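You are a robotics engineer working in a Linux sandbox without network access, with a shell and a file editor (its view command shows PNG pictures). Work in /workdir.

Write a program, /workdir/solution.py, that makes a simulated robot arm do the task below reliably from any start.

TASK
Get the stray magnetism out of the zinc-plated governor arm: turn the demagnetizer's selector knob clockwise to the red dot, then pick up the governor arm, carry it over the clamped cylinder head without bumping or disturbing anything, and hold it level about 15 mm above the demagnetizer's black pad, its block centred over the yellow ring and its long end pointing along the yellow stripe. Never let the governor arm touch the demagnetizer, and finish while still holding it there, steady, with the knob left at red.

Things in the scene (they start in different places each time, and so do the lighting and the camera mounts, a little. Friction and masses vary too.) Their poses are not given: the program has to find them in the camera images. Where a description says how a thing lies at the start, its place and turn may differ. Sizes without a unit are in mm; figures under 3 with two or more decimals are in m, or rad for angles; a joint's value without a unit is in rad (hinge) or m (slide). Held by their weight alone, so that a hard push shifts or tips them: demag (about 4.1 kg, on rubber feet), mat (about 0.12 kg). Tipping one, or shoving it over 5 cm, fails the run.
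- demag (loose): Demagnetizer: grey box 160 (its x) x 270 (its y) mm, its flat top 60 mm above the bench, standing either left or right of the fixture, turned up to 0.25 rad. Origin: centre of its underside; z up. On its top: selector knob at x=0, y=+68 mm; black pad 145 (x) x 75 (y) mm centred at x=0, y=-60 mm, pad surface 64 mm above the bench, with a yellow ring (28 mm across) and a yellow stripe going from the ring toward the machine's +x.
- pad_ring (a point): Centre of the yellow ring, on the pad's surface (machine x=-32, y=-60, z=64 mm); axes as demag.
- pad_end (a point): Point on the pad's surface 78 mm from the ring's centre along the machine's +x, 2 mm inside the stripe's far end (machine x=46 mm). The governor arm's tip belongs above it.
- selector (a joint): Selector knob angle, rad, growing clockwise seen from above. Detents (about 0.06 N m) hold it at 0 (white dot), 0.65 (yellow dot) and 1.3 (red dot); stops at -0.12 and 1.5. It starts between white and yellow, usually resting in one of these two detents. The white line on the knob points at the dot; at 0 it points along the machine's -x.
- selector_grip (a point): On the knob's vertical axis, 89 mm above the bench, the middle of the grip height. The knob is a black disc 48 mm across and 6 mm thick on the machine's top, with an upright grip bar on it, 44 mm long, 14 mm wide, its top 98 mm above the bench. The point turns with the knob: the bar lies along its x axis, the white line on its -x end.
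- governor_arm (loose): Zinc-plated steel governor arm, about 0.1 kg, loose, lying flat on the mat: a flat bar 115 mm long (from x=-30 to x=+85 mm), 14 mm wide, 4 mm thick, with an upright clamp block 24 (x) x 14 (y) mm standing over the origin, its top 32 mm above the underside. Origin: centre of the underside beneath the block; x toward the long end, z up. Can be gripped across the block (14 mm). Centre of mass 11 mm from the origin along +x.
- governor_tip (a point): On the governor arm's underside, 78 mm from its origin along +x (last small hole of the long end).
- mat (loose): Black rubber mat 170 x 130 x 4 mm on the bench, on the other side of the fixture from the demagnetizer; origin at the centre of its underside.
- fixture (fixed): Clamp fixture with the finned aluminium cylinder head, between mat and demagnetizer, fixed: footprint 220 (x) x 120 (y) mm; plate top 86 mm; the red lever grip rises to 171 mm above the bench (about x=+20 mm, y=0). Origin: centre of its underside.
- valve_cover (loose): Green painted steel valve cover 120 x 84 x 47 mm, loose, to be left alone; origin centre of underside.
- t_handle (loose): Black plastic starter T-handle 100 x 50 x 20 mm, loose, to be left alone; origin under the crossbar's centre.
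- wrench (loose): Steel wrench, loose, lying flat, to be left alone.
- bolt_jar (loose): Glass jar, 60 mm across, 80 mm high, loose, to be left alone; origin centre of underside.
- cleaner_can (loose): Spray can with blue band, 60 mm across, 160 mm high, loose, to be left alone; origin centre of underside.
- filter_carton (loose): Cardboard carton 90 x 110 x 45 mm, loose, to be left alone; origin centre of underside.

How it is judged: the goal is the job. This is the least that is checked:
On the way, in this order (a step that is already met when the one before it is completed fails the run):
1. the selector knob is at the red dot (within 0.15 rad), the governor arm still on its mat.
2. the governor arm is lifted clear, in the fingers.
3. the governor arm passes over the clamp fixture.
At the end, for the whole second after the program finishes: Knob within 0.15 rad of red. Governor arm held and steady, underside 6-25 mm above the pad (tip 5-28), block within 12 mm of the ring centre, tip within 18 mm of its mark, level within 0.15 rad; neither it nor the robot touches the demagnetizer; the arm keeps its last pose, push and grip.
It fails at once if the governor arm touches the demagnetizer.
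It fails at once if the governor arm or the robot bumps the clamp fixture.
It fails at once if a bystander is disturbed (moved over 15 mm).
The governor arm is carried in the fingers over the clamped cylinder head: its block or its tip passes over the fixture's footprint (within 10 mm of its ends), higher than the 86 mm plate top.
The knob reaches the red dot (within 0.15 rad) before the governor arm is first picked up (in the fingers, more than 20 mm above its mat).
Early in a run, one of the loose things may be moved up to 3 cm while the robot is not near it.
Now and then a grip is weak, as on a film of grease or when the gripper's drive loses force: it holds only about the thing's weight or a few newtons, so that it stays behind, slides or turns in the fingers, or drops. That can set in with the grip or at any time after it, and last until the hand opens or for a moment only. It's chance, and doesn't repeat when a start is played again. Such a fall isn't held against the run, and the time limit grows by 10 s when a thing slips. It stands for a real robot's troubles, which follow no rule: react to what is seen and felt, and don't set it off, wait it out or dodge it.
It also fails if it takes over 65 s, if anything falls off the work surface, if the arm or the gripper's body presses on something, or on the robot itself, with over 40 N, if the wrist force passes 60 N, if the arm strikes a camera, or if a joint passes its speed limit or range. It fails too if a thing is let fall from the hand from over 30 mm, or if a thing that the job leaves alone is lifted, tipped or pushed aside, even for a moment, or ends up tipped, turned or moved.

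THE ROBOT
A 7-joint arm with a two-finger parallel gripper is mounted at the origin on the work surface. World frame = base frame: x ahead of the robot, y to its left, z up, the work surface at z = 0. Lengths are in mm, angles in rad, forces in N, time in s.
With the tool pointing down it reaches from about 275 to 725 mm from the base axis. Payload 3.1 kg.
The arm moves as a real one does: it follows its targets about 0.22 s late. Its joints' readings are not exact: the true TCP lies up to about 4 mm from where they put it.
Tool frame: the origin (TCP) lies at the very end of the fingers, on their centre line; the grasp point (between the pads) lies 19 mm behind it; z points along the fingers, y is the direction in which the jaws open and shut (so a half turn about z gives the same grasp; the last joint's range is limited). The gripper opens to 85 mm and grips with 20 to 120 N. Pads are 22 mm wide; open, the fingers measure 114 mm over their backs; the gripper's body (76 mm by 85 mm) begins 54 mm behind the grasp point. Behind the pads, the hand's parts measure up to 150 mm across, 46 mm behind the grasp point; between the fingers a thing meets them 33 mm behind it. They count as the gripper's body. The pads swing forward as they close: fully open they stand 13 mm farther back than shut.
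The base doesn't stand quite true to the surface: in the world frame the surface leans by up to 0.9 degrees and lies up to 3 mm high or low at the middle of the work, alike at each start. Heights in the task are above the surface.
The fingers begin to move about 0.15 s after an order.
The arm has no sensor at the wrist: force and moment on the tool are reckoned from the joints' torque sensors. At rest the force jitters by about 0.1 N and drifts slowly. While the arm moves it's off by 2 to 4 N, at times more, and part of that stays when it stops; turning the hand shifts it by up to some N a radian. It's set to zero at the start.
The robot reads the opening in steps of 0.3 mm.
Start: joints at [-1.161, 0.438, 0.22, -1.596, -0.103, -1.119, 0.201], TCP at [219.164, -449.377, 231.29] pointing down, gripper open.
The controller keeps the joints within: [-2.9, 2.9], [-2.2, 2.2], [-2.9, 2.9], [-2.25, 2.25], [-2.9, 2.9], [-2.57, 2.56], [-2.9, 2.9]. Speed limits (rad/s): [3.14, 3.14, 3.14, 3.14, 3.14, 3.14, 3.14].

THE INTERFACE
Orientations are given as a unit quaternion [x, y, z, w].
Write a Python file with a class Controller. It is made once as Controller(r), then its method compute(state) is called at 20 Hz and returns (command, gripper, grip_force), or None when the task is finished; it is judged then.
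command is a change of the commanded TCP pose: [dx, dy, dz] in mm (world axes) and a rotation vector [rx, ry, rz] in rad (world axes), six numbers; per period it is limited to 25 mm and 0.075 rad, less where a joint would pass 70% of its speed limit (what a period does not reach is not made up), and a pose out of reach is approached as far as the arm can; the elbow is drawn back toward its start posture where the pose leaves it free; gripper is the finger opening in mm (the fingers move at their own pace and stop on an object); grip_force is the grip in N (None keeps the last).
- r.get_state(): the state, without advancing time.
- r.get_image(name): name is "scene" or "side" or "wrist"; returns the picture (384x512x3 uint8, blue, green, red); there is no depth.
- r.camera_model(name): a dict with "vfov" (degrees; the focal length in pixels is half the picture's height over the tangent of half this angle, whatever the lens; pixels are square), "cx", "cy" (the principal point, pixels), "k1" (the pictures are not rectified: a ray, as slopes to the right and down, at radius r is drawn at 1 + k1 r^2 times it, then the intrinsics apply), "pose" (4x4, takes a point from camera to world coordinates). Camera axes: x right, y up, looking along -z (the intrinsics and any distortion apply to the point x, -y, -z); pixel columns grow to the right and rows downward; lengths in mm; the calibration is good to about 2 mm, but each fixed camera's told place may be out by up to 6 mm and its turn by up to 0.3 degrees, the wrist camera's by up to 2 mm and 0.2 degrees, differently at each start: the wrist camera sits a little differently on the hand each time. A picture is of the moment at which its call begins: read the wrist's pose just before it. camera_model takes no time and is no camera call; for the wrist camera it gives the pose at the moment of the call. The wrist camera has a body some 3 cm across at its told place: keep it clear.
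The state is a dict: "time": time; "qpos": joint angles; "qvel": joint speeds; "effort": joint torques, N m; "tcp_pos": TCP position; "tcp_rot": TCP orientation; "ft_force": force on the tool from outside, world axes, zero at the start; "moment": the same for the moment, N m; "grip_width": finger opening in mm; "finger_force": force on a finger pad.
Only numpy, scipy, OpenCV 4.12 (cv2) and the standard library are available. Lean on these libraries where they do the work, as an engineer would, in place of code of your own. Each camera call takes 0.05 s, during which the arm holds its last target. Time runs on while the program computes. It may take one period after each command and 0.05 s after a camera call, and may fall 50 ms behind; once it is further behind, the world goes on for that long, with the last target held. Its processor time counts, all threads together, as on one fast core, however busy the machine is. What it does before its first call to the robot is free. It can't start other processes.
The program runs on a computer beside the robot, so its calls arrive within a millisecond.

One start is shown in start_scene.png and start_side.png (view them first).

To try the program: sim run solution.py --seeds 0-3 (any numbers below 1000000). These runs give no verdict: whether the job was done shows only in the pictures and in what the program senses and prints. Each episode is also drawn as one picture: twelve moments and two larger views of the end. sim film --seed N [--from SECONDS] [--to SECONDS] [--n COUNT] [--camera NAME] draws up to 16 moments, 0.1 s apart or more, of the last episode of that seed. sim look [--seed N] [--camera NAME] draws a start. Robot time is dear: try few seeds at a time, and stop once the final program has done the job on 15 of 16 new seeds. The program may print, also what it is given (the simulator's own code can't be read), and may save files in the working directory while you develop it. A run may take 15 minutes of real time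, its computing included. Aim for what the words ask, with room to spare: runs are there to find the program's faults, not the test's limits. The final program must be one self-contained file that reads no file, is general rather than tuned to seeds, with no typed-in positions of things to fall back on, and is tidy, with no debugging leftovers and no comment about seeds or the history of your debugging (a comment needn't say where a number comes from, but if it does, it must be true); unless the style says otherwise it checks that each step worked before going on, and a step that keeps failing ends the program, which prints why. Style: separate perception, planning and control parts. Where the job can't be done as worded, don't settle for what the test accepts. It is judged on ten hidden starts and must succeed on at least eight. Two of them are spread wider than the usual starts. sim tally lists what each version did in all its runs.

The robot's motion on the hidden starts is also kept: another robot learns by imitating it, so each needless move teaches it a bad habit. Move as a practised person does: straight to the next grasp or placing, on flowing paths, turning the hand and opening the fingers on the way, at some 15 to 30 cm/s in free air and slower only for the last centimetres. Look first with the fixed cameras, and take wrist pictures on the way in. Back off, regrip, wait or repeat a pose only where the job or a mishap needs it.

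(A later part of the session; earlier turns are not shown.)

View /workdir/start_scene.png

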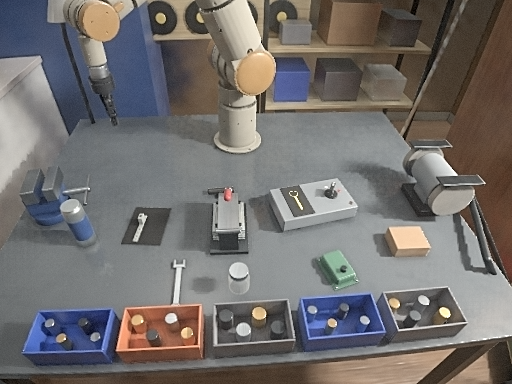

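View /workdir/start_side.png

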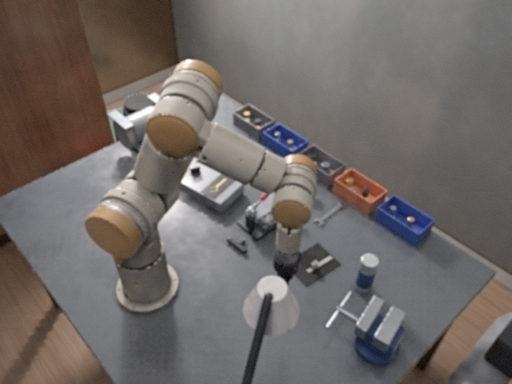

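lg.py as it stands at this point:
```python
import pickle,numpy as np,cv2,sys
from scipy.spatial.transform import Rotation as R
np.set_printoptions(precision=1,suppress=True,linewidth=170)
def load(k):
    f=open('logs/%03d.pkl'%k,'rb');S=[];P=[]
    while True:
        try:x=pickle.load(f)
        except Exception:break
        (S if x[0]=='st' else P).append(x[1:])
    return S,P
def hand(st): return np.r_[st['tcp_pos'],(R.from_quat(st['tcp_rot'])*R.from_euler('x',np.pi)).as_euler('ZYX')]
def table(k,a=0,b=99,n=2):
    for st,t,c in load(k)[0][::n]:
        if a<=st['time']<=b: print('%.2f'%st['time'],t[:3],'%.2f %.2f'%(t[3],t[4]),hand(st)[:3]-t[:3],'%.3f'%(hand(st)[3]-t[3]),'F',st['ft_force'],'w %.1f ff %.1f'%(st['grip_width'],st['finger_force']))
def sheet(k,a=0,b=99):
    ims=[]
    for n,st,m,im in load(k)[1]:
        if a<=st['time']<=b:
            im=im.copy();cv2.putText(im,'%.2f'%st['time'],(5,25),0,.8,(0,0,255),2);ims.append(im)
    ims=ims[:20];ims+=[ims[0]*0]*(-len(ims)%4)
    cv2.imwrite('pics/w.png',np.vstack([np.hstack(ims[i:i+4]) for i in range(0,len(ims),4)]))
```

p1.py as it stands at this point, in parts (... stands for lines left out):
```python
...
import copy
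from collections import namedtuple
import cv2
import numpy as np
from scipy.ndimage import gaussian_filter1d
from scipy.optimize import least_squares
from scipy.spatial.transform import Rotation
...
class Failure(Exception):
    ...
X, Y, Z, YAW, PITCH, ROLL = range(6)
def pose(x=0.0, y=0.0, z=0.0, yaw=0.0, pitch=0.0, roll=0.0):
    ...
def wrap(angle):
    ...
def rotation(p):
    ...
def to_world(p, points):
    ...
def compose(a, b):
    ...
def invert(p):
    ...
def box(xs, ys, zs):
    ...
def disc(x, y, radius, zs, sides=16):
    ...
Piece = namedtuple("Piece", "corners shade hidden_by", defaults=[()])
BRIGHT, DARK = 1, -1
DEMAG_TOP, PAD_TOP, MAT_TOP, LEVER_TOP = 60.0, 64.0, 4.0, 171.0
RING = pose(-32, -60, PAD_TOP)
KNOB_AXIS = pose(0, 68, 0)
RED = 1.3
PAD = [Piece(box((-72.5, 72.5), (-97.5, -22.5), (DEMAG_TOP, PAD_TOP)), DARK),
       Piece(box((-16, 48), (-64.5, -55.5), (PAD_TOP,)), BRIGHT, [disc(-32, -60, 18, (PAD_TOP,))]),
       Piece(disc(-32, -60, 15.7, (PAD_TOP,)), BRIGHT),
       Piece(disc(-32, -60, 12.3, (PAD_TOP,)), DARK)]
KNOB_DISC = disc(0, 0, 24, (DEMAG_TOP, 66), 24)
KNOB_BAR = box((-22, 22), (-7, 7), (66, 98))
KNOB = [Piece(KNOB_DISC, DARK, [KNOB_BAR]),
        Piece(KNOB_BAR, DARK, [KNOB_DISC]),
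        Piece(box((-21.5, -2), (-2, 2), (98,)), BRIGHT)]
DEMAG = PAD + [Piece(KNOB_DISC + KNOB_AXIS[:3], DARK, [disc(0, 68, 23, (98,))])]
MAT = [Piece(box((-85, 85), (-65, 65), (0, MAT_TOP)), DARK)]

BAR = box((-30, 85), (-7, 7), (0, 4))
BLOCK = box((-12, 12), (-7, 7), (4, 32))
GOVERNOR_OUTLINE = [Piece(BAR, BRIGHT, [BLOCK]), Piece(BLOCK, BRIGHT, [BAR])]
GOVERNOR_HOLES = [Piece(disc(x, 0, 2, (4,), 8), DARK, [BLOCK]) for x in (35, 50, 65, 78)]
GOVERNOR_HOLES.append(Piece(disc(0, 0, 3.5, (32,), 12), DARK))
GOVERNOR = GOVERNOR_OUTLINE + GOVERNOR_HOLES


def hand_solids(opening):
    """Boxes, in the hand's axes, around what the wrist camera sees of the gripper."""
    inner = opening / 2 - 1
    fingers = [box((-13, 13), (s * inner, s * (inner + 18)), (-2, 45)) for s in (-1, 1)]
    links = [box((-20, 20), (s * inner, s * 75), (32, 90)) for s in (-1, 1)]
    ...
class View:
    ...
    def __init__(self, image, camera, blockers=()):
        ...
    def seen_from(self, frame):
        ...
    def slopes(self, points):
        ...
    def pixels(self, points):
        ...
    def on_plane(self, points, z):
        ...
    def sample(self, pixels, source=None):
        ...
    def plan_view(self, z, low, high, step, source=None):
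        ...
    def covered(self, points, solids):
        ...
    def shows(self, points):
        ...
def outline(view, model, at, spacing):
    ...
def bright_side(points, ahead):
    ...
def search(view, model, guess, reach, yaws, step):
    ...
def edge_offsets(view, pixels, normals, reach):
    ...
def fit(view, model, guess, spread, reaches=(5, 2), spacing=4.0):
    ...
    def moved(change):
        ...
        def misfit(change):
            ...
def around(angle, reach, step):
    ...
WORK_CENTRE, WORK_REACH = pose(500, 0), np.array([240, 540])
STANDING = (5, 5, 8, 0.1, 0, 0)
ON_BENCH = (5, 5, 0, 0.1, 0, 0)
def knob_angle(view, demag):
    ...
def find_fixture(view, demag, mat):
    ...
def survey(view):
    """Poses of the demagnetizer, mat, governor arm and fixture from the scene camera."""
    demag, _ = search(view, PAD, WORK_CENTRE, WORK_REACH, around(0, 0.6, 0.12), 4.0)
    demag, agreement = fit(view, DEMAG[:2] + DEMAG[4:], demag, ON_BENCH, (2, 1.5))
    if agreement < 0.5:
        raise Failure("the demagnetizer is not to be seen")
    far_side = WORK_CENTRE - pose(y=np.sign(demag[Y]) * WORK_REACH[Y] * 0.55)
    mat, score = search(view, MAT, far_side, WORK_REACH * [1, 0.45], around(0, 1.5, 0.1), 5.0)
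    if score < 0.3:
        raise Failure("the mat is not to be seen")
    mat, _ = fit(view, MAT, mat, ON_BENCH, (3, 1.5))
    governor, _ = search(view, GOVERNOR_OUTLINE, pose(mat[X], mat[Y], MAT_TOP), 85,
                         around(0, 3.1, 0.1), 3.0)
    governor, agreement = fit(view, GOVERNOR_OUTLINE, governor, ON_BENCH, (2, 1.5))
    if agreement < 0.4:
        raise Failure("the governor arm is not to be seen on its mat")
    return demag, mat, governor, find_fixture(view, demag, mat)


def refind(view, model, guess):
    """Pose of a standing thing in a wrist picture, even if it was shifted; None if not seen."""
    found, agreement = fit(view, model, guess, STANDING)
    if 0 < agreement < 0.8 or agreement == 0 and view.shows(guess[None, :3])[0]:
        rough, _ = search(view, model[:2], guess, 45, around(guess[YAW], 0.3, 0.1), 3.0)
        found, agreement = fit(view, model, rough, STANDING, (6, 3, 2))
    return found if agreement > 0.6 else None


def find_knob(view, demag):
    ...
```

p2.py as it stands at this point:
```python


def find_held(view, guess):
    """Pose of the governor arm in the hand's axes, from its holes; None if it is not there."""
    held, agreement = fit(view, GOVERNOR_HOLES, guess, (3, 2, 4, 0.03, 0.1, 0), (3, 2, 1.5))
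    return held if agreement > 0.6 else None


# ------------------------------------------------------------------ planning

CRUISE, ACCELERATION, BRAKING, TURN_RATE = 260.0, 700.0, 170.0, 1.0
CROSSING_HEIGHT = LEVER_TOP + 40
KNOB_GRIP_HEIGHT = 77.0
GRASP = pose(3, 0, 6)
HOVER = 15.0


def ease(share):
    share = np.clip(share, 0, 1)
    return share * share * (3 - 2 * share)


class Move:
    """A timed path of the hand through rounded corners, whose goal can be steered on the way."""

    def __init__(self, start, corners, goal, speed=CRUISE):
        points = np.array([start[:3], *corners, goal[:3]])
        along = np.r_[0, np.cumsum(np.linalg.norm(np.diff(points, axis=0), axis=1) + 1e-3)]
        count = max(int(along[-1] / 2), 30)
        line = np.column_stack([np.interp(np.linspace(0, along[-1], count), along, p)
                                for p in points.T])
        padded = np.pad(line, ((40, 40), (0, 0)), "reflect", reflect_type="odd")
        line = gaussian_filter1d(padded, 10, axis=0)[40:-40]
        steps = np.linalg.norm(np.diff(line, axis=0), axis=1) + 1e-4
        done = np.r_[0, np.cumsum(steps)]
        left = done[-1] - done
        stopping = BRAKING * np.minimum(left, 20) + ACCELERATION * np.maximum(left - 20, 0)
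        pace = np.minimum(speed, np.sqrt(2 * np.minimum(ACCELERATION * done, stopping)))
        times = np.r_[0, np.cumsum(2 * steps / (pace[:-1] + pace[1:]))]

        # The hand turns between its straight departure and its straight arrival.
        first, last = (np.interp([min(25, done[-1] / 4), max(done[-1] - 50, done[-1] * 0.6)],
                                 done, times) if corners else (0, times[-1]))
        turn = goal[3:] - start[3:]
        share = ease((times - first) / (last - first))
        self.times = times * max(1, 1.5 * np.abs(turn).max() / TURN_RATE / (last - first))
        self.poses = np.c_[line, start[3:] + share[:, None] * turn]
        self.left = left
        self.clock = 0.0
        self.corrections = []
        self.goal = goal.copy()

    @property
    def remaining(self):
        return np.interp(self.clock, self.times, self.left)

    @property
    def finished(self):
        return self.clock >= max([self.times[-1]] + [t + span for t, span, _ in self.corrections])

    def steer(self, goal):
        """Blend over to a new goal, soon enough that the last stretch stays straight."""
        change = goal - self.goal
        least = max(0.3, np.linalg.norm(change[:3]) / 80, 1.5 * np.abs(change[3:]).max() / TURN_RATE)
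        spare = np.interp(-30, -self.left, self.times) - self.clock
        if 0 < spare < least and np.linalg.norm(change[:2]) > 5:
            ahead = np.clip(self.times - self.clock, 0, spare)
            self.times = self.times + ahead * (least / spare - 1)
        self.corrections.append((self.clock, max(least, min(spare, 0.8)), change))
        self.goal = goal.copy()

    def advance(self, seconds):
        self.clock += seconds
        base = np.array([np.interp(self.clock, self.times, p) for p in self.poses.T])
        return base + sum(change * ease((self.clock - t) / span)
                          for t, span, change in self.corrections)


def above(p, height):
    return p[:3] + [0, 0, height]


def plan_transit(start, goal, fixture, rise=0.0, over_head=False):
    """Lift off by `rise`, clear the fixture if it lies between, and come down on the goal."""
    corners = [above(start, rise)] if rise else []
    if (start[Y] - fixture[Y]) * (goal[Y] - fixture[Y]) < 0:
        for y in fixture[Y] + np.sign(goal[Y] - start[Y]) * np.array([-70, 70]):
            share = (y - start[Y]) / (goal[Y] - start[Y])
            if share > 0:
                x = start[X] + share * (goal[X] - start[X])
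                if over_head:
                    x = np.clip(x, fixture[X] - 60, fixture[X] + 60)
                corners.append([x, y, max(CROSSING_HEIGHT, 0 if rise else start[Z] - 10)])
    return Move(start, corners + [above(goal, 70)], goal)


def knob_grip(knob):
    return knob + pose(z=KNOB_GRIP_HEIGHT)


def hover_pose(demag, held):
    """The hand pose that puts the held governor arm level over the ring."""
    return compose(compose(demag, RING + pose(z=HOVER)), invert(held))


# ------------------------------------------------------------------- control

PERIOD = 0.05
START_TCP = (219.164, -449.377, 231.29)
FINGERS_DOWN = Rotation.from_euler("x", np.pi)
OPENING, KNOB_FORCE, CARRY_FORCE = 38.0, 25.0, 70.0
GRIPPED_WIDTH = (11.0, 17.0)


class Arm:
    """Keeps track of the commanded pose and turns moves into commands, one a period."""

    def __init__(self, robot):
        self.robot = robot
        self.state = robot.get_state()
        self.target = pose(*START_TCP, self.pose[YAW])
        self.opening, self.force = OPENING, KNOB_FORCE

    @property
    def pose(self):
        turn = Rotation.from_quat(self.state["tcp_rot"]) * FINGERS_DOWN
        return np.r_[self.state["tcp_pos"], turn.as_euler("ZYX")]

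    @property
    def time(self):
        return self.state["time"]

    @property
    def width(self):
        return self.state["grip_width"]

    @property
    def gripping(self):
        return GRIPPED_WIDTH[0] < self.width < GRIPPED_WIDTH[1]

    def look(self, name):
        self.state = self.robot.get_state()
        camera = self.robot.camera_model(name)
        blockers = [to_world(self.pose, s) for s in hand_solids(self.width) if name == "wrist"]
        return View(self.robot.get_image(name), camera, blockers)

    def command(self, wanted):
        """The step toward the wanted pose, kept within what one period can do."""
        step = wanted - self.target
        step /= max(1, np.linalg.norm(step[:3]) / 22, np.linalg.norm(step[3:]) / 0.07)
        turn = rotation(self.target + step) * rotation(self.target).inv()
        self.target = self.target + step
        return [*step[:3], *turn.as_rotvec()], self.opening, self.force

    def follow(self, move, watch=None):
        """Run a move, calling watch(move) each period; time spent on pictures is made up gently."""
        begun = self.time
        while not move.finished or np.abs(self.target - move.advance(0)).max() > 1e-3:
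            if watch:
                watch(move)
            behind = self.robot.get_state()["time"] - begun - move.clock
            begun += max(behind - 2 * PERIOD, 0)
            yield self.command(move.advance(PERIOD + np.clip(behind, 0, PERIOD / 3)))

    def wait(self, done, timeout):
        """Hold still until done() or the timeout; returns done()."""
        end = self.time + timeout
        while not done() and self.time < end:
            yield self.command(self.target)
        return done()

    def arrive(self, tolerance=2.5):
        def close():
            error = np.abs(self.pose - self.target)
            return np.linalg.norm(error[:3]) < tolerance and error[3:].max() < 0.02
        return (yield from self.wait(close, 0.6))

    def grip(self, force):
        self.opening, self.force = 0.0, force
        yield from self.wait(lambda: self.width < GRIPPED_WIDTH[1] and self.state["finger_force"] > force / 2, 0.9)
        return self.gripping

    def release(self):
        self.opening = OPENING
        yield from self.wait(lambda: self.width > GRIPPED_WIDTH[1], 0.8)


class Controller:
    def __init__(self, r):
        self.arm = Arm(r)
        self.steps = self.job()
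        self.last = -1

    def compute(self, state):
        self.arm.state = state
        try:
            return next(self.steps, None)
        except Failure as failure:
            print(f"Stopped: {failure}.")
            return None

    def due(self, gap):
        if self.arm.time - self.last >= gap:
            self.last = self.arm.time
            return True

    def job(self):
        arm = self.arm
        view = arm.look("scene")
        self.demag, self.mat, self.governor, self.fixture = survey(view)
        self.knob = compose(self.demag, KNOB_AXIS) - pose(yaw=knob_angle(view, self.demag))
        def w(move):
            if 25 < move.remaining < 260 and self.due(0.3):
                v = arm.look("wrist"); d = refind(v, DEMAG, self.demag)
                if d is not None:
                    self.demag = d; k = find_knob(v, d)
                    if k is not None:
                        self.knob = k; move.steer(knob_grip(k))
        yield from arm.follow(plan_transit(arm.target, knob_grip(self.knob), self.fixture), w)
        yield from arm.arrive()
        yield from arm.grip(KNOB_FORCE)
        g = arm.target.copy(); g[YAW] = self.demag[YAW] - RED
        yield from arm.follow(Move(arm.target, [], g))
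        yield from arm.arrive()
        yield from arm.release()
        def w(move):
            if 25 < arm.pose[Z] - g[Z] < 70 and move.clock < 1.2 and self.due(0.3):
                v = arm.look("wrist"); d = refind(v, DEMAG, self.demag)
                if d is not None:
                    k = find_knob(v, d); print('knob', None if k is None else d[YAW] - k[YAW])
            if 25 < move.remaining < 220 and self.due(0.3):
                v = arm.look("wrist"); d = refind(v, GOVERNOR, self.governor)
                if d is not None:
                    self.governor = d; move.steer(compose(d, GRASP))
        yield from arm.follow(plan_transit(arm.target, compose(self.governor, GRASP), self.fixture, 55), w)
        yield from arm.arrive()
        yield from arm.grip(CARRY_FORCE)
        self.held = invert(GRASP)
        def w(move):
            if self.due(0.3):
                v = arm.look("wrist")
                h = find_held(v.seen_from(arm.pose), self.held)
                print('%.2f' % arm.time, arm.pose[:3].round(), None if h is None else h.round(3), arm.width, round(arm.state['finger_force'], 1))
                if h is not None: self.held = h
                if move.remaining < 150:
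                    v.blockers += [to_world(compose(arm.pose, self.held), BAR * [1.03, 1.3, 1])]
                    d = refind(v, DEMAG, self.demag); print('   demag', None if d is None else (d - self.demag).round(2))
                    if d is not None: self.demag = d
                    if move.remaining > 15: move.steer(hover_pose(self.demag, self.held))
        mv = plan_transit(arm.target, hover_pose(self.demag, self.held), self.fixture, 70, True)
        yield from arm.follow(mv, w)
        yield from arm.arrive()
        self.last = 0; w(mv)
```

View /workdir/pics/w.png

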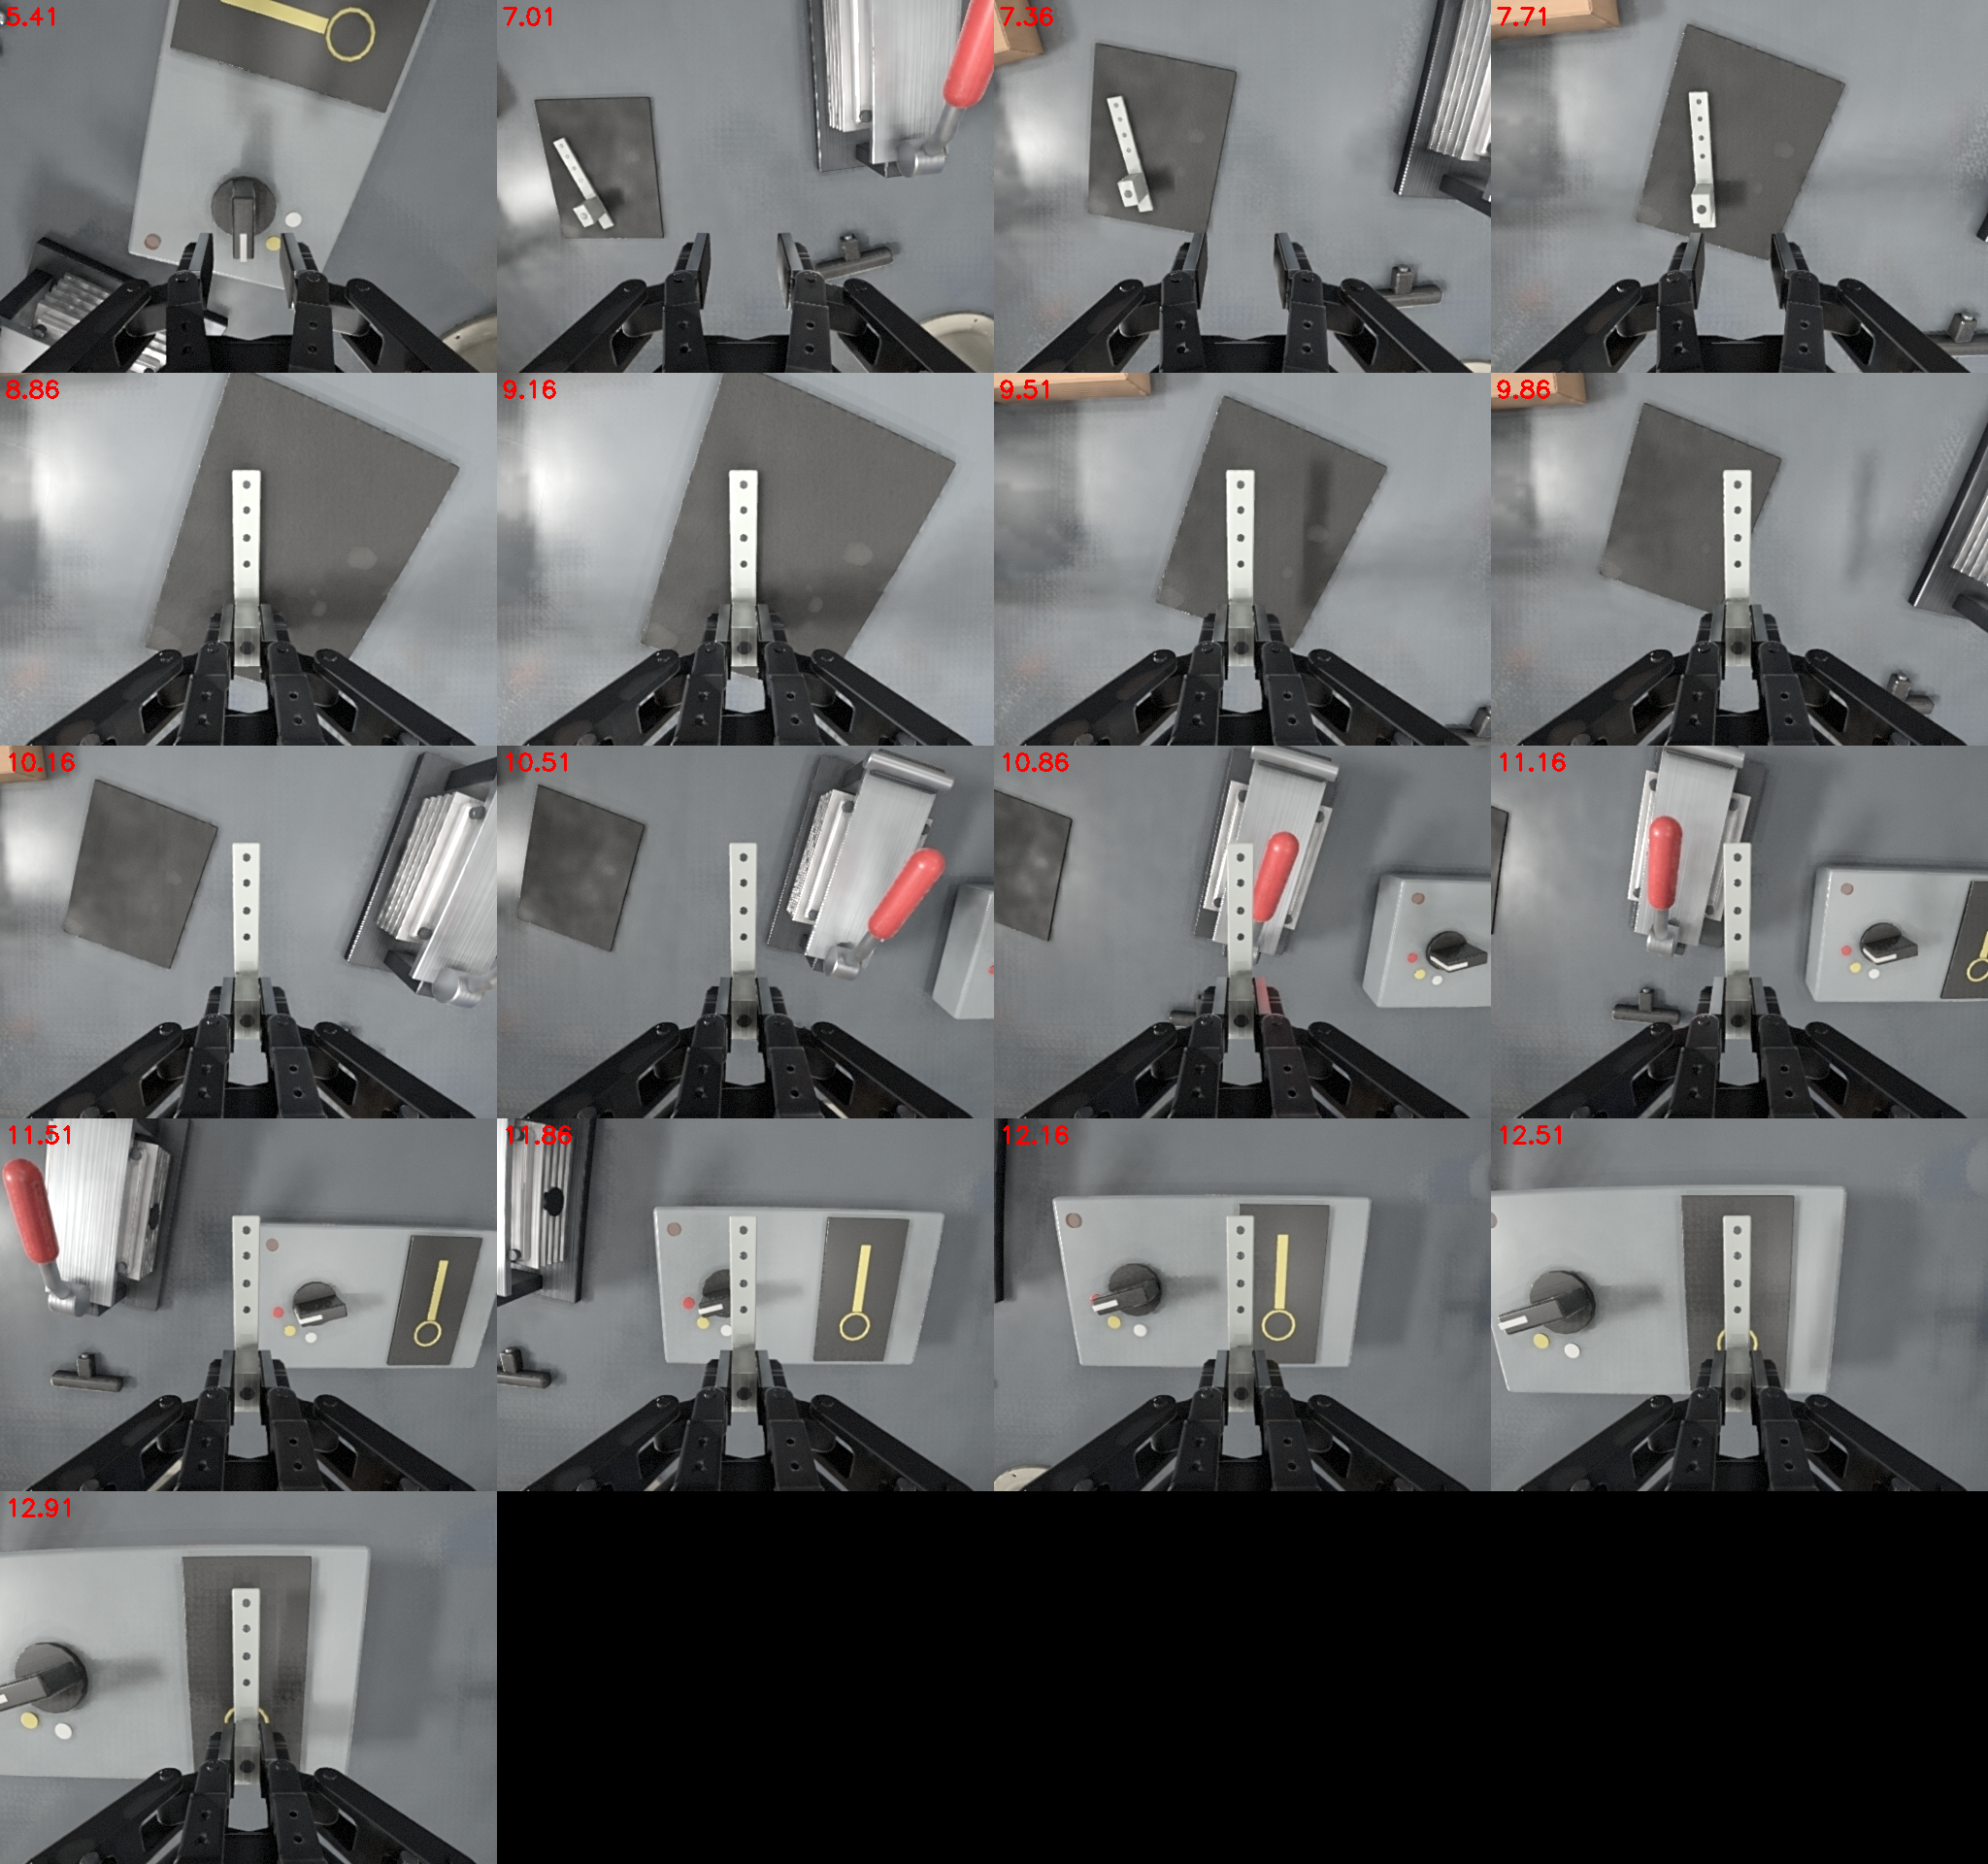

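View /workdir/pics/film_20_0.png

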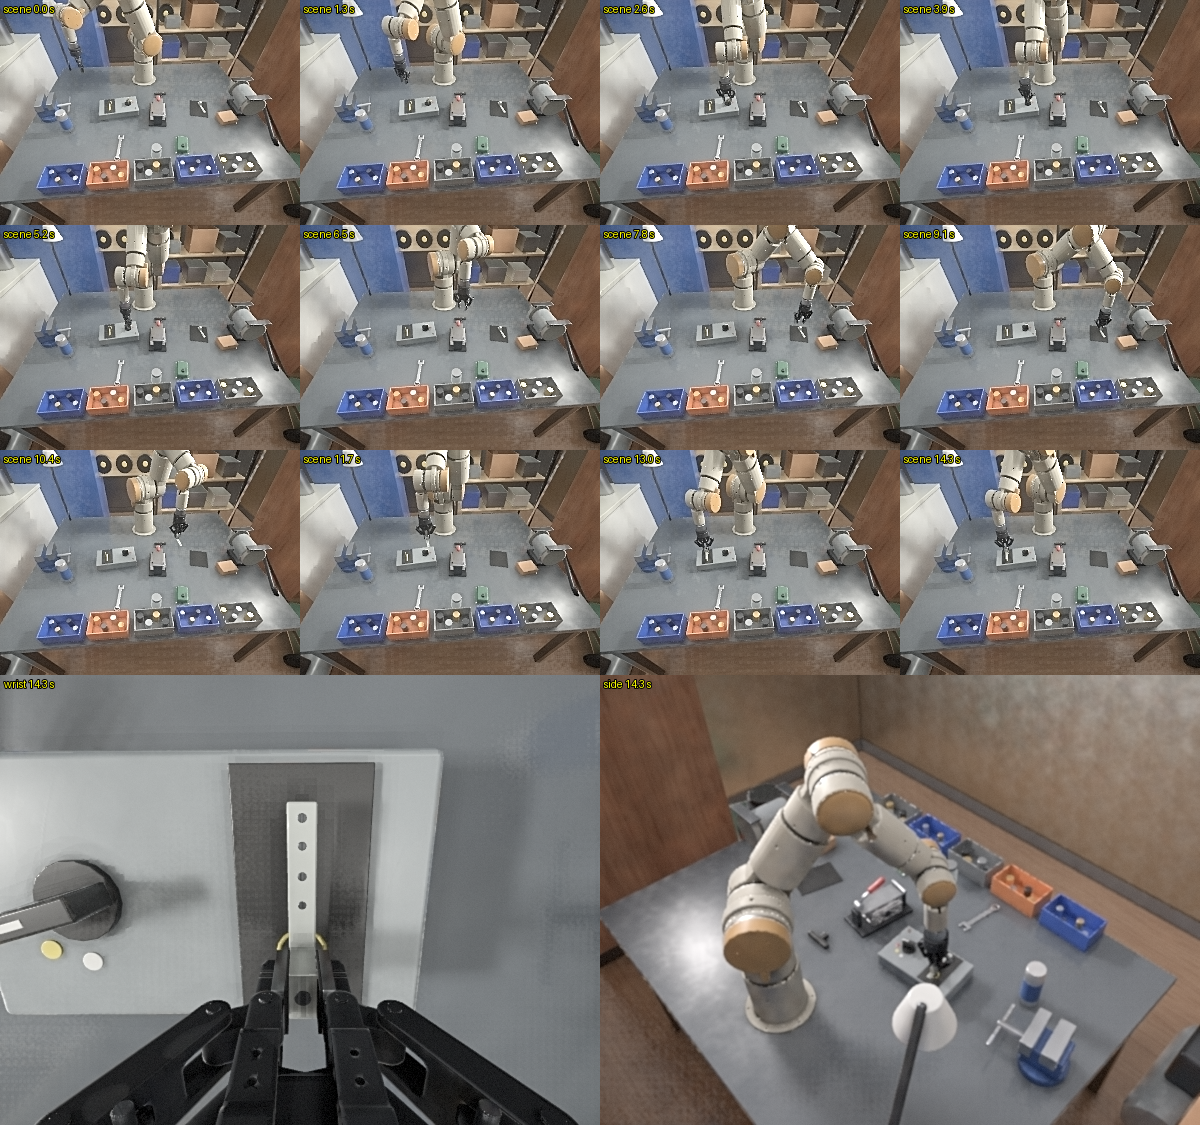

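```bash
cd /workdir; cat > t3.py <<'E'
exec(open('p1.py').read())
from lg import *
np.set_printoptions(precision=3,suppress=True)
S,P=load(0)
H=GOVERNOR_HOLES+[Piece(BAR,BRIGHT,[box((-40,18),(-9,9),(0,4))])]
C=np.array([[35,0,4],[50,0,4],[65,0,4],[78,0,4],[0,0,32]])
g=pose(-3,0,-6)
for n,st,m,im in P:
    if st['time']>8.8:
        v=View(im,m).seen_from(hand(st))
        a,qa=fit(v,GOVERNOR_HOLES,g,(3,2,4,.03,0,0),(3,2,1.5))
        b,qb=fit(v,H,g,(3,2,4,.03,.2,0),(3,2,1.5),3.)
        c,qc=fit(v,H,g,(3,2,4,.03,0,0),(3,2,1.5),3.)
        print(a[:3],'%.2f'%qa,b[:5],'%.2f'%qb,c[:3],v.pixels(to_world(a,C))[:,1].round(1))
for th in(.05,.1,.2,.4):
  for pv in([1.5,0,19],[0,0,12],[5,0,25]):
    p=compose(compose(compose(g,pose(*pv)),pose(pitch=th)),invert(pose(*pv)))
    print(th,pv,(v.pixels(to_world(p,C))-v.pixels(to_world(g,C)))[:,1].round(1))
E
python3 t3.py
```

```text
[-2.958 -0.792 -6.567] 0.89 [-2.947 -0.639 -5.521  0.001  0.011] 0.93 [-2.894 -0.66  -5.969] [196.7 169.7 141.  114.7 283.3]
[-2.943 -0.912 -6.44 ] 0.89 [-2.896 -0.795 -5.767  0.003  0.004] 0.93 [-2.899 -0.831 -5.951] [196.7 169.8 141.1 114.7 283.5]
[-2.864 -0.936 -6.159] 0.89 [-2.834 -0.676 -5.784  0.001  0.001] 0.93 [-2.823 -0.678 -5.857] [196.8 169.8 141.  114.6 283.7]
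[-2.943 -0.957 -6.556] 0.93 [-2.809 -0.556 -6.272 -0.    -0.006] 0.93 [-2.845 -0.538 -6.043] [196.7 169.7 141.  114.7 283.3]
[-2.907 -0.986 -6.182] 0.93 [-2.989 -0.651 -5.774  0.003  0.014] 0.88 [-2.934 -0.624 -6.359] [196.8 169.8 141.  114.6 283.7]
[-2.914 -0.914 -6.375] 0.98 [-2.944 -0.639 -5.837  0.003  0.011] 0.89 [-2.883 -0.655 -6.251] [196.7 169.7 141.  114.6 283.5]
[-2.925 -0.958 -6.382] 0.98 [-3.278 -0.659 -4.312  0.005  0.061] 0.88 [-2.987 -0.672 -6.497] [196.7 169.7 141.  114.6 283.4]
[-2.904 -0.881 -6.354] 0.95 [-2.865 -0.596 -6.198  0.002 -0.001] 0.91 [-2.87  -0.545 -6.237] [196.7 169.7 141.  114.6 283.5]
[-2.939 -1.06  -6.305] 0.86 [-2.828 -0.439 -6.539  0.004 -0.007] 0.80 [-2.867 -0.47  -6.307] [196.8 169.8 141.  114.6 283.6]
[-2.92  -0.841 -6.38 ] 0.98 [-3.101 -0.525 -5.58   0.004  0.028] 0.85 [-2.943 -0.596 -6.496] [196.7 169.7 141.  114.6 283.5]
[-2.901 -0.863 -6.46 ] 0.95 [-2.914 -0.695 -5.792  0.004  0.012] 0.93 [-2.837 -0.69  -6.178] [196.7 169.7 141.  114.7 283.4]
[-2.923 -0.852 -6.414] 0.91 [-2.818 -0.648 -5.887  0.005  0.002] 0.86 [-2.814 -0.604 -5.995] [196.7 169.8 141.  114.7 283.5]
[-2.944 -0.809 -6.386] 0.93 [-2.851 -0.594 -5.941  0.003  0.001] 0.86 [-2.834 -0.613 -5.891] [196.7 169.8 141.  114.7 283.5]
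0.05 [1.5, 0, 19] [ 0.3  0.3  0.6  1.1 -1. ]
0.05 [0, 0, 12] [-0.3 -0.4 -0.1  0.4 -1.7]
0.05 [5, 0, 25] [ 0.9  0.9  1.2  1.8 -0.3]
0.1 [1.5, 0, 19] [ 0.8  0.9  1.5  2.6 -2.1]
0.1 [0, 0, 12] [-0.5 -0.5  0.1  1.2 -3.5]
0.1 [5, 0, 25] [ 2.   2.1  2.7  3.8 -0.6]
0.2 [1.5, 0, 19] [ 2.2  2.6  4.1  6.4 -4.4]
0.2 [0, 0, 12] [-0.3 -0.   1.5  3.8 -7.3]
0.2 [5, 0, 25] [ 4.6  4.9  6.4  8.7 -1.5]
0.4 [1.5, 0, 19] [ 6.6  8.2 11.8 16.8 -9.5]
0.4 [0, 0, 12] [  1.8   3.4   7.1  12.1 -15.4]
0.4 [5, 0, 25] [11.1 12.5 15.9 20.7 -3.6]
```

```bash
cd /workdir; python3 - <<'E'
s=open('p1.py').read()
s=s.replace('''GOVERNOR_HOLES = [Piece(disc(x, 0, 2, (4,), 8), DARK, [BLOCK]) for x in (35, 50, 65, 78)]
GOVERNOR_HOLES.append(Piece(disc(0, 0, 3.5, (32,), 12), DARK))
GOVERNOR = GOVERNOR_OUTLINE + GOVERNOR_HOLES
''','''HOLES = np.array([(35, 0, 4), (50, 0, 4), (65, 0, 4), (78, 0, 4), (0, 0, 32)], float)
GOVERNOR_HOLES = [Piece(disc(x, y, 2, (z,), 8), DARK, [BLOCK]) for x, y, z in HOLES[:4]]
GOVERNOR_HOLES.append(Piece(disc(0, 0, 3.5, (32,), 12), DARK))
GOVERNOR = GOVERNOR_OUTLINE + GOVERNOR_HOLES
GOVERNOR_IN_FINGERS = GOVERNOR_HOLES + [Piece(BAR, BRIGHT, [box((-40, 18), (-9, 9), (0, 4))])]
TIP = np.array([85.0, 0, 0])
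PINCH = np.array([0, 0, 13.0])  # middle of the pads' contact with the block, in the hand's axes
''')
s=s.replace('''    found, agreement = fit(view, model, guess, STANDING)
    if 0 < agreement < 0.8 or agreement == 0 and view.shows(guess[None, :3])[0]:
        rough, _ = search(view, model[:2], guess, 45, around(guess[YAW], 0.3, 0.1), 3.0)
        found, agreement = fit(view, model, rough, STANDING, (6, 3, 2))
    return found if agreement > 0.6 else None
''','''    if view.shows(to_world(guess, outline(view, model[:2], guess, 8.0)[0])).mean() < 0.6:
        return None
    found, agreement = fit(view, model, guess, STANDING)
    if agreement < 0.8:
        rough, _ = search(view, model[:2], guess, 45, around(guess[YAW], 0.3, 0.1), 3.0)
        found, agreement = max((found, agreement), fit(view, model, rough, STANDING, (6, 3, 2)),
                               key=lambda result: result[1])
    return found if agreement > 0.65 else None
''')
s+='''

def find_held(view, guess, level=False):
    """Pose of the governor arm in the hand's axes, near a guess; None if it is not there."""
    spread = (3, 2, 4, 0.03, 0 if level else 0.1, 0)
    held, agreement = fit(view, GOVERNOR_IN_FINGERS, guess, spread, (4, 2), 3.0)
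    return held if agreement > 0.6 else None


def find_slipped(view, before):
    """Pose of the governor arm after it has turned or slid in the fingers; None if not seen."""
    pinched = to_world(invert(before), PINCH)
    results = []
    for pitch in np.arange(-0.15, 1.7, 0.15):
        for slide in (0, 8, 16):
            guess = before * [0, 1, 0, 1, 0, 0] + pose(pitch=pitch)
            guess[:3] += PINCH - to_world(guess, pinched) - [0, 0, slide]
            results.append(fit(view, GOVERNOR_IN_FINGERS, guess, (4, 1, 5, 0.02, 0.15, 0),
                               (7, 4, 2)))
    held, agreement = max(results, key=lambda result: result[1])
    return held if agreement > 0.55 else None


def hole_shift(view, first, second):
    """How far, in pixels, the governor arm's holes are apart at two poses."""
    return np.abs(view.pixels(to_world(first, HOLES)) - view.pixels(to_world(second, HOLES))).max()


def find_fallen(view, near, reach, bench):
    """Pose of the governor arm, upright or on its side, on bench, mat or demagnetizer."""
    results = []
    for height in (bench + MAT_TOP / 2, bench + DEMAG_TOP + 2):
        for roll in (0, np.pi / 2, -np.pi / 2):
            guess = pose(near[X], near[Y], height + (7 if roll else 0), roll=roll)
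            rough, _ = search(view, GOVERNOR_OUTLINE, guess, reach, around(0, 3.1, 0.1), 3.5)
            model = GOVERNOR_OUTLINE if roll else GOVERNOR
            results.append(fit(view, model, rough, STANDING, (6, 3, 2)))
    found, agreement = max(results, key=lambda result: result[1])
    return found if agreement > 0.7 else None
'''
open('p1.py','w').write(s)

s=open('p2.py').read()
s=s[s.index('\n\n# ------------------------------------------------------------------ planning'):s.index('# ------------------------------------------------------------------- control')]
s=s.replace("260.0, 700.0, 170.0, 1.0","260.0, 700.0, 230.0, 1.0")
s=s.replace("rise=0.0, over_head=False):","rise=0.0, over_head=False, hanging=0.0):")
s=s.replace("corners.append([x, y, max(CROSSING_HEIGHT, 0 if rise else start[Z] - 10)])","corners.append([x, y, CROSSING_HEIGHT + hanging])")
s=s.replace('''def knob_grip(''','''def plan_set_down(start, held, rest):
    """Lay the governor arm flat at `rest`: tip first, then swinging the pinch down around it."""
    pinched = to_world(invert(held), PINCH)
    tip = to_world(rest, TIP) + [0, 0, 2]
    arc = [to_world(pose(*tip, rest[YAW], pitch), pinched - TIP) - PINCH
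           for pitch in np.linspace(max(held[PITCH], 0), 0, 6)]
    arc[-1][Z] = max(arc[-1][Z], rest[Z] + GRASP[Z])
    return Move(start, [p for p in arc[:-1] if p[Z] < start[Z]], pose(*arc[-1], rest[YAW]), 120)


def knob_grip(''')
s+='''# ------------------------------------------------------------------- control

PERIOD = 0.05
START_TCP = (219.164, -449.377, 231.29)
FINGERS_DOWN = Rotation.from_euler("x", np.pi)
OPENING, LIGHT_GRIP, FIRM_GRIP = 38.0, 20.0, 70.0
GRIPPED_WIDTH = (11.0, 16.0)
ATTEMPTS = 4


class Arm:
    """Keeps track of the commanded pose and turns moves into commands, one a period."""

    def __init__(self, robot):
        self.robot = robot
        self.state = robot.get_state()
        self.target = pose(*START_TCP, self.pose[YAW])
        self.opening, self.force = OPENING, LIGHT_GRIP
        self.last_look = -np.inf

    @property
    def pose(self):
        turn = Rotation.from_quat(self.state["tcp_rot"]) * FINGERS_DOWN
        return np.r_[self.state["tcp_pos"], turn.as_euler("ZYX")]

    @property
    def time(self):
        return self.state["time"]

    @property
    def width(self):
        return self.state["grip_width"]

    @property
    def gripping(self):
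        return GRIPPED_WIDTH[0] < self.width < GRIPPED_WIDTH[1]

    @property
    def squeezing(self):
        return self.state["finger_force"] > self.force / 2

    def distance(self, goal):
        return np.linalg.norm(self.state["tcp_pos"] - goal[:3])

    def look_due(self, gap=0.3):
        return self.time - self.last_look > gap - PERIOD / 2

    def look(self, name="wrist"):
        self.state = self.robot.get_state()
        self.last_look = self.time
        camera = self.robot.camera_model(name)
        hand = self.pose
        blockers = [to_world(hand, solid) for solid in hand_solids(self.width)]
        return View(self.robot.get_image(name), camera, blockers)

    def command(self, wanted):
        """The step toward the wanted pose, kept within what one period can do."""
        step = wanted - self.target
        step /= max(1, np.linalg.norm(step[:3]) / 22, np.linalg.norm(step[3:]) / 0.07)
        turn = rotation(self.target + step) * rotation(self.target).inv()
        self.target = self.target + step
        return [*step[:3], *turn.as_rotvec()], self.opening, self.force

    def follow(self, move, watch=lambda: False):
        """Run a move until watch() is true; returns whether it ran to its end.

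        Time spent on pictures is made up gently over the next periods.
        """
        begun = self.robot.get_state()["time"] - move.clock
        while not move.finished or np.abs(self.target - move.advance(0)).max() > 1e-3:
            if watch():
                return False
            behind = self.robot.get_state()["time"] - begun - move.clock
            begun += max(behind - 2 * PERIOD, 0)
            yield self.command(move.advance(PERIOD + np.clip(behind, 0, PERIOD / 3)))
        return True

    def wait(self, done, timeout):
        """Hold still until done() or the timeout; returns whether done() came true."""
        end = self.time + timeout
        while not done():
            if self.time >= end:
                return False
            yield self.command(self.target)
        return True

    def arrive(self, tolerance=4.0):
        """Let the arm catch up with its target, and make up what the controller fell short."""
        def close():
            return (self.distance(self.target) < tolerance
                    and np.abs(wrap(self.pose - self.target)[3:]).max() < 0.03)

        for _ in range(2):
            if (yield from self.wait(close, 0.8)):
                return
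            goal, shortfall = self.target, self.target - self.pose
            shortfall[3:] = wrap(shortfall[3:])
            if np.linalg.norm(self.state["ft_force"]) > 20:
                raise Failure("the hand is blocked on its way")
            self.target = goal - shortfall
            yield from self.follow(Move(self.target, [], goal))
        if not (yield from self.wait(close, 0.8)):
            raise Failure("the hand cannot reach its goal")

    def turn_gently(self, yaw):
        """Turn the hand about its own axis, giving way to the push of what it holds."""
        move = Move(self.target, [], np.r_[self.target[:3], yaw, 0, 0])
        give = np.zeros(6)
        end = self.time + move.times[-1] + 0.8
        while self.time < end and not (move.finished and abs(self.pose[YAW] - yaw) < 0.025):
            push = self.state["ft_force"] - self.free_force
            give[:3] = np.clip(give[:3] + 0.012 * (push - np.clip(push, -2, 2)), -4, 4)
            yield self.command(move.advance(PERIOD) + give)

    def grip(self, force):
        """Close the fingers; returns whether they hold a thing of the right width firmly."""
        self.opening, self.force = 0.0, force
        self.free_force = self.state["ft_force"]
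        return (yield from self.wait(lambda: self.gripping and self.squeezing, 0.9))

    def release(self):
        self.opening = OPENING
        yield from self.wait(lambda: self.width > GRIPPED_WIDTH[1], 0.8)


class Controller:
    """The job, step by step; each step is a generator that yields one command a period."""

    def __init__(self, r):
        self.arm = Arm(r)
        view = self.arm.look("scene")
        self.steps = self.job(view)
        self.rest = None

    def compute(self, state):
        self.arm.state = state
        try:
            return next(self.steps, None)
        except Failure as failure:
            print(f"Stopped: {failure}.")
            return None

    def job(self, view):
        self.demag, self.governor, self.fixture = survey(view)
        self.knob = compose(self.demag, KNOB_AXIS) - pose(yaw=knob_angle(view, self.demag))
        approach = yield from self.set_knob()
        for _ in range(ATTEMPTS):
            if (yield from self.pick_up(approach)) and (yield from self.carry()):
                print("Done: the knob is at red and the governor arm is held over the pad.")
                return
            approach = yield from self.recover()
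        raise Failure("the governor arm keeps slipping out of the grip")

    def home_in(self, move, locate):
        """Follow a move, steering it to the goal that locate(view) finds in wrist pictures."""
        arm = self.arm
        seen_from = np.inf

        def watch():
            nonlocal seen_from
            distance = arm.distance(move.goal)
            if 35 < distance < 290 and move.remaining < 260 and arm.look_due():
                goal = locate(arm.look())
                if goal is not None:
                    seen_from = distance
                    move.steer(goal)
            return move.remaining < 45 and seen_from > 230

        if not (yield from arm.follow(move, watch)):
            yield from arm.arrive()
            goal = locate(arm.look())
            if goal is None:
                return False
            yield from arm.follow(Move(arm.target, [above(goal, 35)], goal))
        yield from arm.arrive()
        return True

    # The knob.

    def locate_knob(self, view):
        demag = refind(view, DEMAG, self.demag)
        if demag is None:
            return None
        self.demag = demag
        knob = find_knob(view, demag)
        if knob is None:
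            return None
        self.knob = knob
        return knob_grip(knob)

    def set_knob(self):
        """Turn the knob to red and check it while leaving; returns the move then under way."""
        arm = self.arm
        approach = plan_transit(arm.target, knob_grip(self.knob), self.fixture)
        for _ in range(ATTEMPTS):
            if not (yield from self.home_in(approach, self.locate_knob)):
                raise Failure("the wrist camera does not find the knob")
            yield from arm.grip(LIGHT_GRIP)
            if arm.width > GRIPPED_WIDTH[0]:
                yield from arm.turn_gently(self.demag[YAW] - RED)
            yield from arm.release()
            clear = arm.target[Z] + 15
            onward = plan_transit(arm.target, compose(self.governor, GRASP), self.fixture, 55)
            yield from arm.follow(onward, lambda: arm.pose[Z] > clear)
            seen = self.locate_knob(arm.look())
            if seen is None:
                yield from arm.follow(Move(arm.target, [], knob_grip(self.knob) + pose(z=80)))
                yield from arm.arrive()
                seen = self.locate_knob(arm.look())
                onward = plan_transit(arm.target, onward.goal, self.fixture)
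            if seen is not None and abs(self.demag[YAW] - self.knob[YAW] - RED) < 0.1:
                return onward
            print("The knob is not at red: turning it again.")
            approach = plan_transit(arm.target, knob_grip(self.knob), self.fixture)
        raise Failure("the knob does not stay at the red dot")

    # The governor arm.

    def locate_governor(self, view):
        governor = refind(view, GOVERNOR, self.governor)
        if governor is None:
            return None
        self.governor = governor
        return compose(governor, GRASP)

    def pick_up(self, approach):
        """Grip the block and note how it sits in the fingers; returns whether that worked."""
        arm = self.arm
        self.held = None
        if not (yield from self.home_in(approach, self.locate_governor)):
            return False
        if self.rest is None:
            self.rest = self.governor
        if not (yield from arm.grip(FIRM_GRIP)):
            return False
        view = arm.look().seen_from(arm.pose)
        self.held = find_held(view, invert(GRASP), level=True)
        return self.held is not None

    def carry(self):
        """Take the governor arm over the fixture to the pad; returns whether it is held there."""
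        arm = self.arm
        move = plan_transit(arm.target, hover_pose(self.demag, self.held), self.fixture, 70, True)
        self.slips, self.pad_seen = 0, False

        def watch():
            near = arm.distance(move.goal) < 200
            if not arm.gripping:
                return True
            if not arm.look_due(0.3 if near or move.clock < 1 else 0.4):
                return False
            view = arm.look()
            if not self.still_held(view):
                return True
            if near:
                self.locate_pad(view)
                if move.remaining > 10:
                    move.steer(hover_pose(self.demag, self.held))
            return False

        if not (yield from arm.follow(move, watch)):
            return False
        for _ in range(ATTEMPTS):
            yield from arm.arrive(2.0)
            slips = self.slips
            view = arm.look()
            if not (arm.gripping and self.still_held(view)):
                return False
            self.locate_pad(view)
            if not self.pad_seen:
                raise Failure("the wrist camera does not find the pad")
            goal = hover_pose(self.demag, self.held)
            if self.slips == slips and arm.distance(goal) < 4:
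                return True
            yield from arm.follow(Move(arm.target, [], goal))
        return False

    def still_held(self, view):
        """Whether the governor arm sits well enough in the fingers to go on; notes small slips."""
        arm = self.arm
        view = view.seen_from(arm.pose)
        held = find_held(view, self.held)
        if held is None:
            return False
        on_mat_side = (arm.pose[Y] - self.fixture[Y]) / np.sign(self.rest[Y] - self.fixture[Y]) > 120
        if hole_shift(view, held, self.held) < 1.2:
            return arm.squeezing or not on_mat_side
        self.held = held
        self.slips += 1
        slide = np.linalg.norm(to_world(held, PINCH + GRASP[:3]) - PINCH)
        return not on_mat_side and self.slips < 3 and abs(held[PITCH]) < 0.25 and slide < 6

    def locate_pad(self, view):
        load = compose(self.arm.pose, self.held)
        view.blockers.append(to_world(load, BAR * [1.03, 1.3, 1]))
        demag = refind(view, DEMAG, self.demag)
        if demag is not None:
            self.demag, self.pad_seen = demag, True

    # Mishaps.

    def recover(self):
        """Free the hand and find the governor arm anew; returns the move to grip it again."""
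        arm = self.arm
        print(f"The grip failed at {arm.time:.1f} s: taking the governor arm again.")
        if arm.gripping and self.held is not None:
            yield from self.set_down()
        yield from arm.release()
        self.governor = yield from self.look_for_governor()
        return plan_transit(arm.target, compose(self.governor, GRASP), self.fixture)

    def set_down(self):
        """Lay a governor arm that has slipped in the fingers back where it came from."""
        arm = self.arm

        def dropped():
            return not arm.gripping

        def measure():
            held = find_slipped(arm.look().seen_from(arm.pose), self.held)
            self.held = self.held if held is None else held
            return max(0.0, -to_world(self.held, TIP)[Z])

        if np.linalg.norm((arm.target - self.rest)[:2]) > 60:
            rise = max(CROSSING_HEIGHT - arm.target[Z], 0) / 2 + 40
            goal = compose(self.rest, GRASP) + pose(z=110)
            back = plan_transit(arm.target, goal, self.fixture, rise, hanging=60)
            if not (yield from arm.follow(back, dropped)):
                return
        yield from arm.arrive()
        measure()
        arm.force = LIGHT_GRIP
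        if (yield from arm.follow(plan_set_down(arm.target, self.held, self.rest), dropped)):
            yield from arm.wait(lambda: arm.distance(arm.target) < 4, 0.5)

    def look_for_governor(self):
        arm = self.arm
        lookout = arm.target * [1, 1, 1, 1, 0, 0]
        lookout[Z] = max(lookout[Z], self.governor[Z] + 70)
        yield from arm.follow(Move(arm.target, [], lookout))
        yield from arm.arrive()
        view = arm.look()
        found = refind(view, GOVERNOR, self.governor)
        if found is None:
            found = find_fallen(view, lookout, 170, self.demag[Z])
        if found is None:
            raise Failure("the governor arm is not to be seen")
        if found[ROLL]:
            raise Failure("the governor arm lies on its side")
        return found
'''
open('p2.py','w').write(s)
s=open('p1.py').read()
s=s.replace("return demag, mat, governor, find","return demag, governor, find").replace("demagnetizer, mat, governor arm and fixture from","demagnetizer, governor arm and fixture from")
open('p1.py','w').write(s)
s=open('devtail.py').read()
s+='''    def still_held(s, view):
        v = view.seen_from(s.arm.pose); h, q = fit(v, GOVERNOR_IN_FINGERS, s.held, (3, 2, 4, .03, .1, 0), (4, 2), 3.)
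        s.q = getattr(s, 'q', []) + [(q, hole_shift(v, h, s.held))]
        r = super().still_held(view)
        if not r or s.q[-1][1] > 1: print('  t %.2f' % s.arm.time, s.arm.pose[:3], h, s.q[-1], s.arm.width, s.arm.state['finger_force'])
        return r
    def carry(s):
        r = yield from super().carry()
        q = np.array(getattr(s, 'q', [(0, 0)]))
        print('  carry', r, 'minq %.2f maxshift %.2f' % (q[:, 0].min(), q[:, 1].max()), 'held', s.held[:5], 'rel', compose(invert(compose(s.demag, RING)), compose(s.arm.pose, s.held)))
        return r
    def set_knob(s):
        r = yield from super().set_knob()
        print('  knob %.3f' % (s.demag[YAW] - s.knob[YAW]), s.knob[:3])
        return r
'''
open('devtail.py','w').write(s)
E
cat p1.py p2.py devtail.py > dev.py; sim run dev.py --seeds 4-9
```

```text
seed 4: ran (17.04 s, 0.24 s of it while the program computed)
  peaks (forces smoothed over 0.04 s; joint_speed as a share of its limit): {'wrist_N': 10.87, 'joint_speed': 0.35}
  printed:
    log 4
      knob 1.284 [582.353 400.062   0.193]
      carry True minq 0.85 maxshift 0.81 held [-2.847 -0.066 -6.153  0.005  0.   ] rel [ 0.335  0.007 16.681 -0.001 -0.     0.   ]
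    Done: the knob is at red and the governor arm is held over the pad.
seed 5: ran (16.02 s, 0.23 s of it while the program computed)
  peaks (forces smoothed over 0.04 s; joint_speed as a share of its limit): {'wrist_N': 14.17, 'joint_speed': 0.39}
  printed:
    log 3
      knob 1.288 [470.483 365.194   0.763]
    Stopped: the wrist camera does not find the pad.
seed 6: ran (15.69 s, 0.24 s of it while the program computed)
  peaks (forces smoothed over 0.04 s; joint_speed as a share of its limit): {'wrist_N': 12.09, 'joint_speed': 0.36}
  printed:
    log 1
      knob 1.295 [485.141 300.194   3.043]
      carry True minq 0.80 maxshift 0.77 held [-3.056 -0.755 -6.613  0.006  0.   ] rel [ 0.443 -0.262 16.412 -0.002 -0.001 -0.001]
    Done: the knob is at red and the governor arm is held over the pad.
seed 7: ran (17.74 s, 0.24 s of it while the program computed)
  peaks (forces smoothed over 0.04 s; joint_speed as a share of its limit): {'wrist_N': 11.13, 'joint_speed': 0.28}
  printed:
    log 2
      knob 1.310 [ 403.13  -228.716    4.482]
      carry True minq 0.88 maxshift 0.68 held [-2.762  0.382 -5.824  0.001  0.   ] rel [ 0.424 -0.033 16.499  0.    -0.    -0.001]
    Done: the knob is at red and the governor arm is held over the pad.
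seed 8: ran (16.14 s, 0.24 s of it while the program computed)
  peaks (forces smoothed over 0.04 s; joint_speed as a share of its limit): {'wrist_N': 13.99, 'joint_speed': 0.33}
  printed:
    log 5
      knob 1.304 [540.83  304.935   2.911]
      carry True minq 0.80 maxshift 0.47 held [-3.197  0.482 -5.637  0.004  0.   ] rel [ 0.419 -0.402 16.489 -0.002 -0.001 -0.001]
    Done: the knob is at red and the governor arm is held over the pad.
seed 9: ran (17.99 s, 0.24 s of it while the program computed)
  peaks (forces smoothed over 0.04 s; joint_speed as a share of its limit): {'wrist_N': 12.09, 'joint_speed': 0.31}
  printed:
    log 6
      knob 1.298 [569.673 437.724   2.814]
      carry True minq 0.86 maxshift 0.40 held [-3.648 -0.917 -5.166  0.007  0.   ] rel [ 0.755 -0.634 16.37  -0.002 -0.002 -0.001]
    Done: the knob is at red and the governor arm is held over the pad.
seed 4 drawn, picture: /workdir/pics/film_26_4.png
seed 5 drawn, picture: /workdir/pics/film_26_5.png
seed 6 drawn, picture: /workdir/pics/film_26_6.png
seed 7 drawn, picture: /workdir/pics/film_26_7.png
seed 8 drawn, picture: /workdir/pics/film_26_8.png
seed 9 drawn, picture: /workdir/pics/film_26_9.png
6 run
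```

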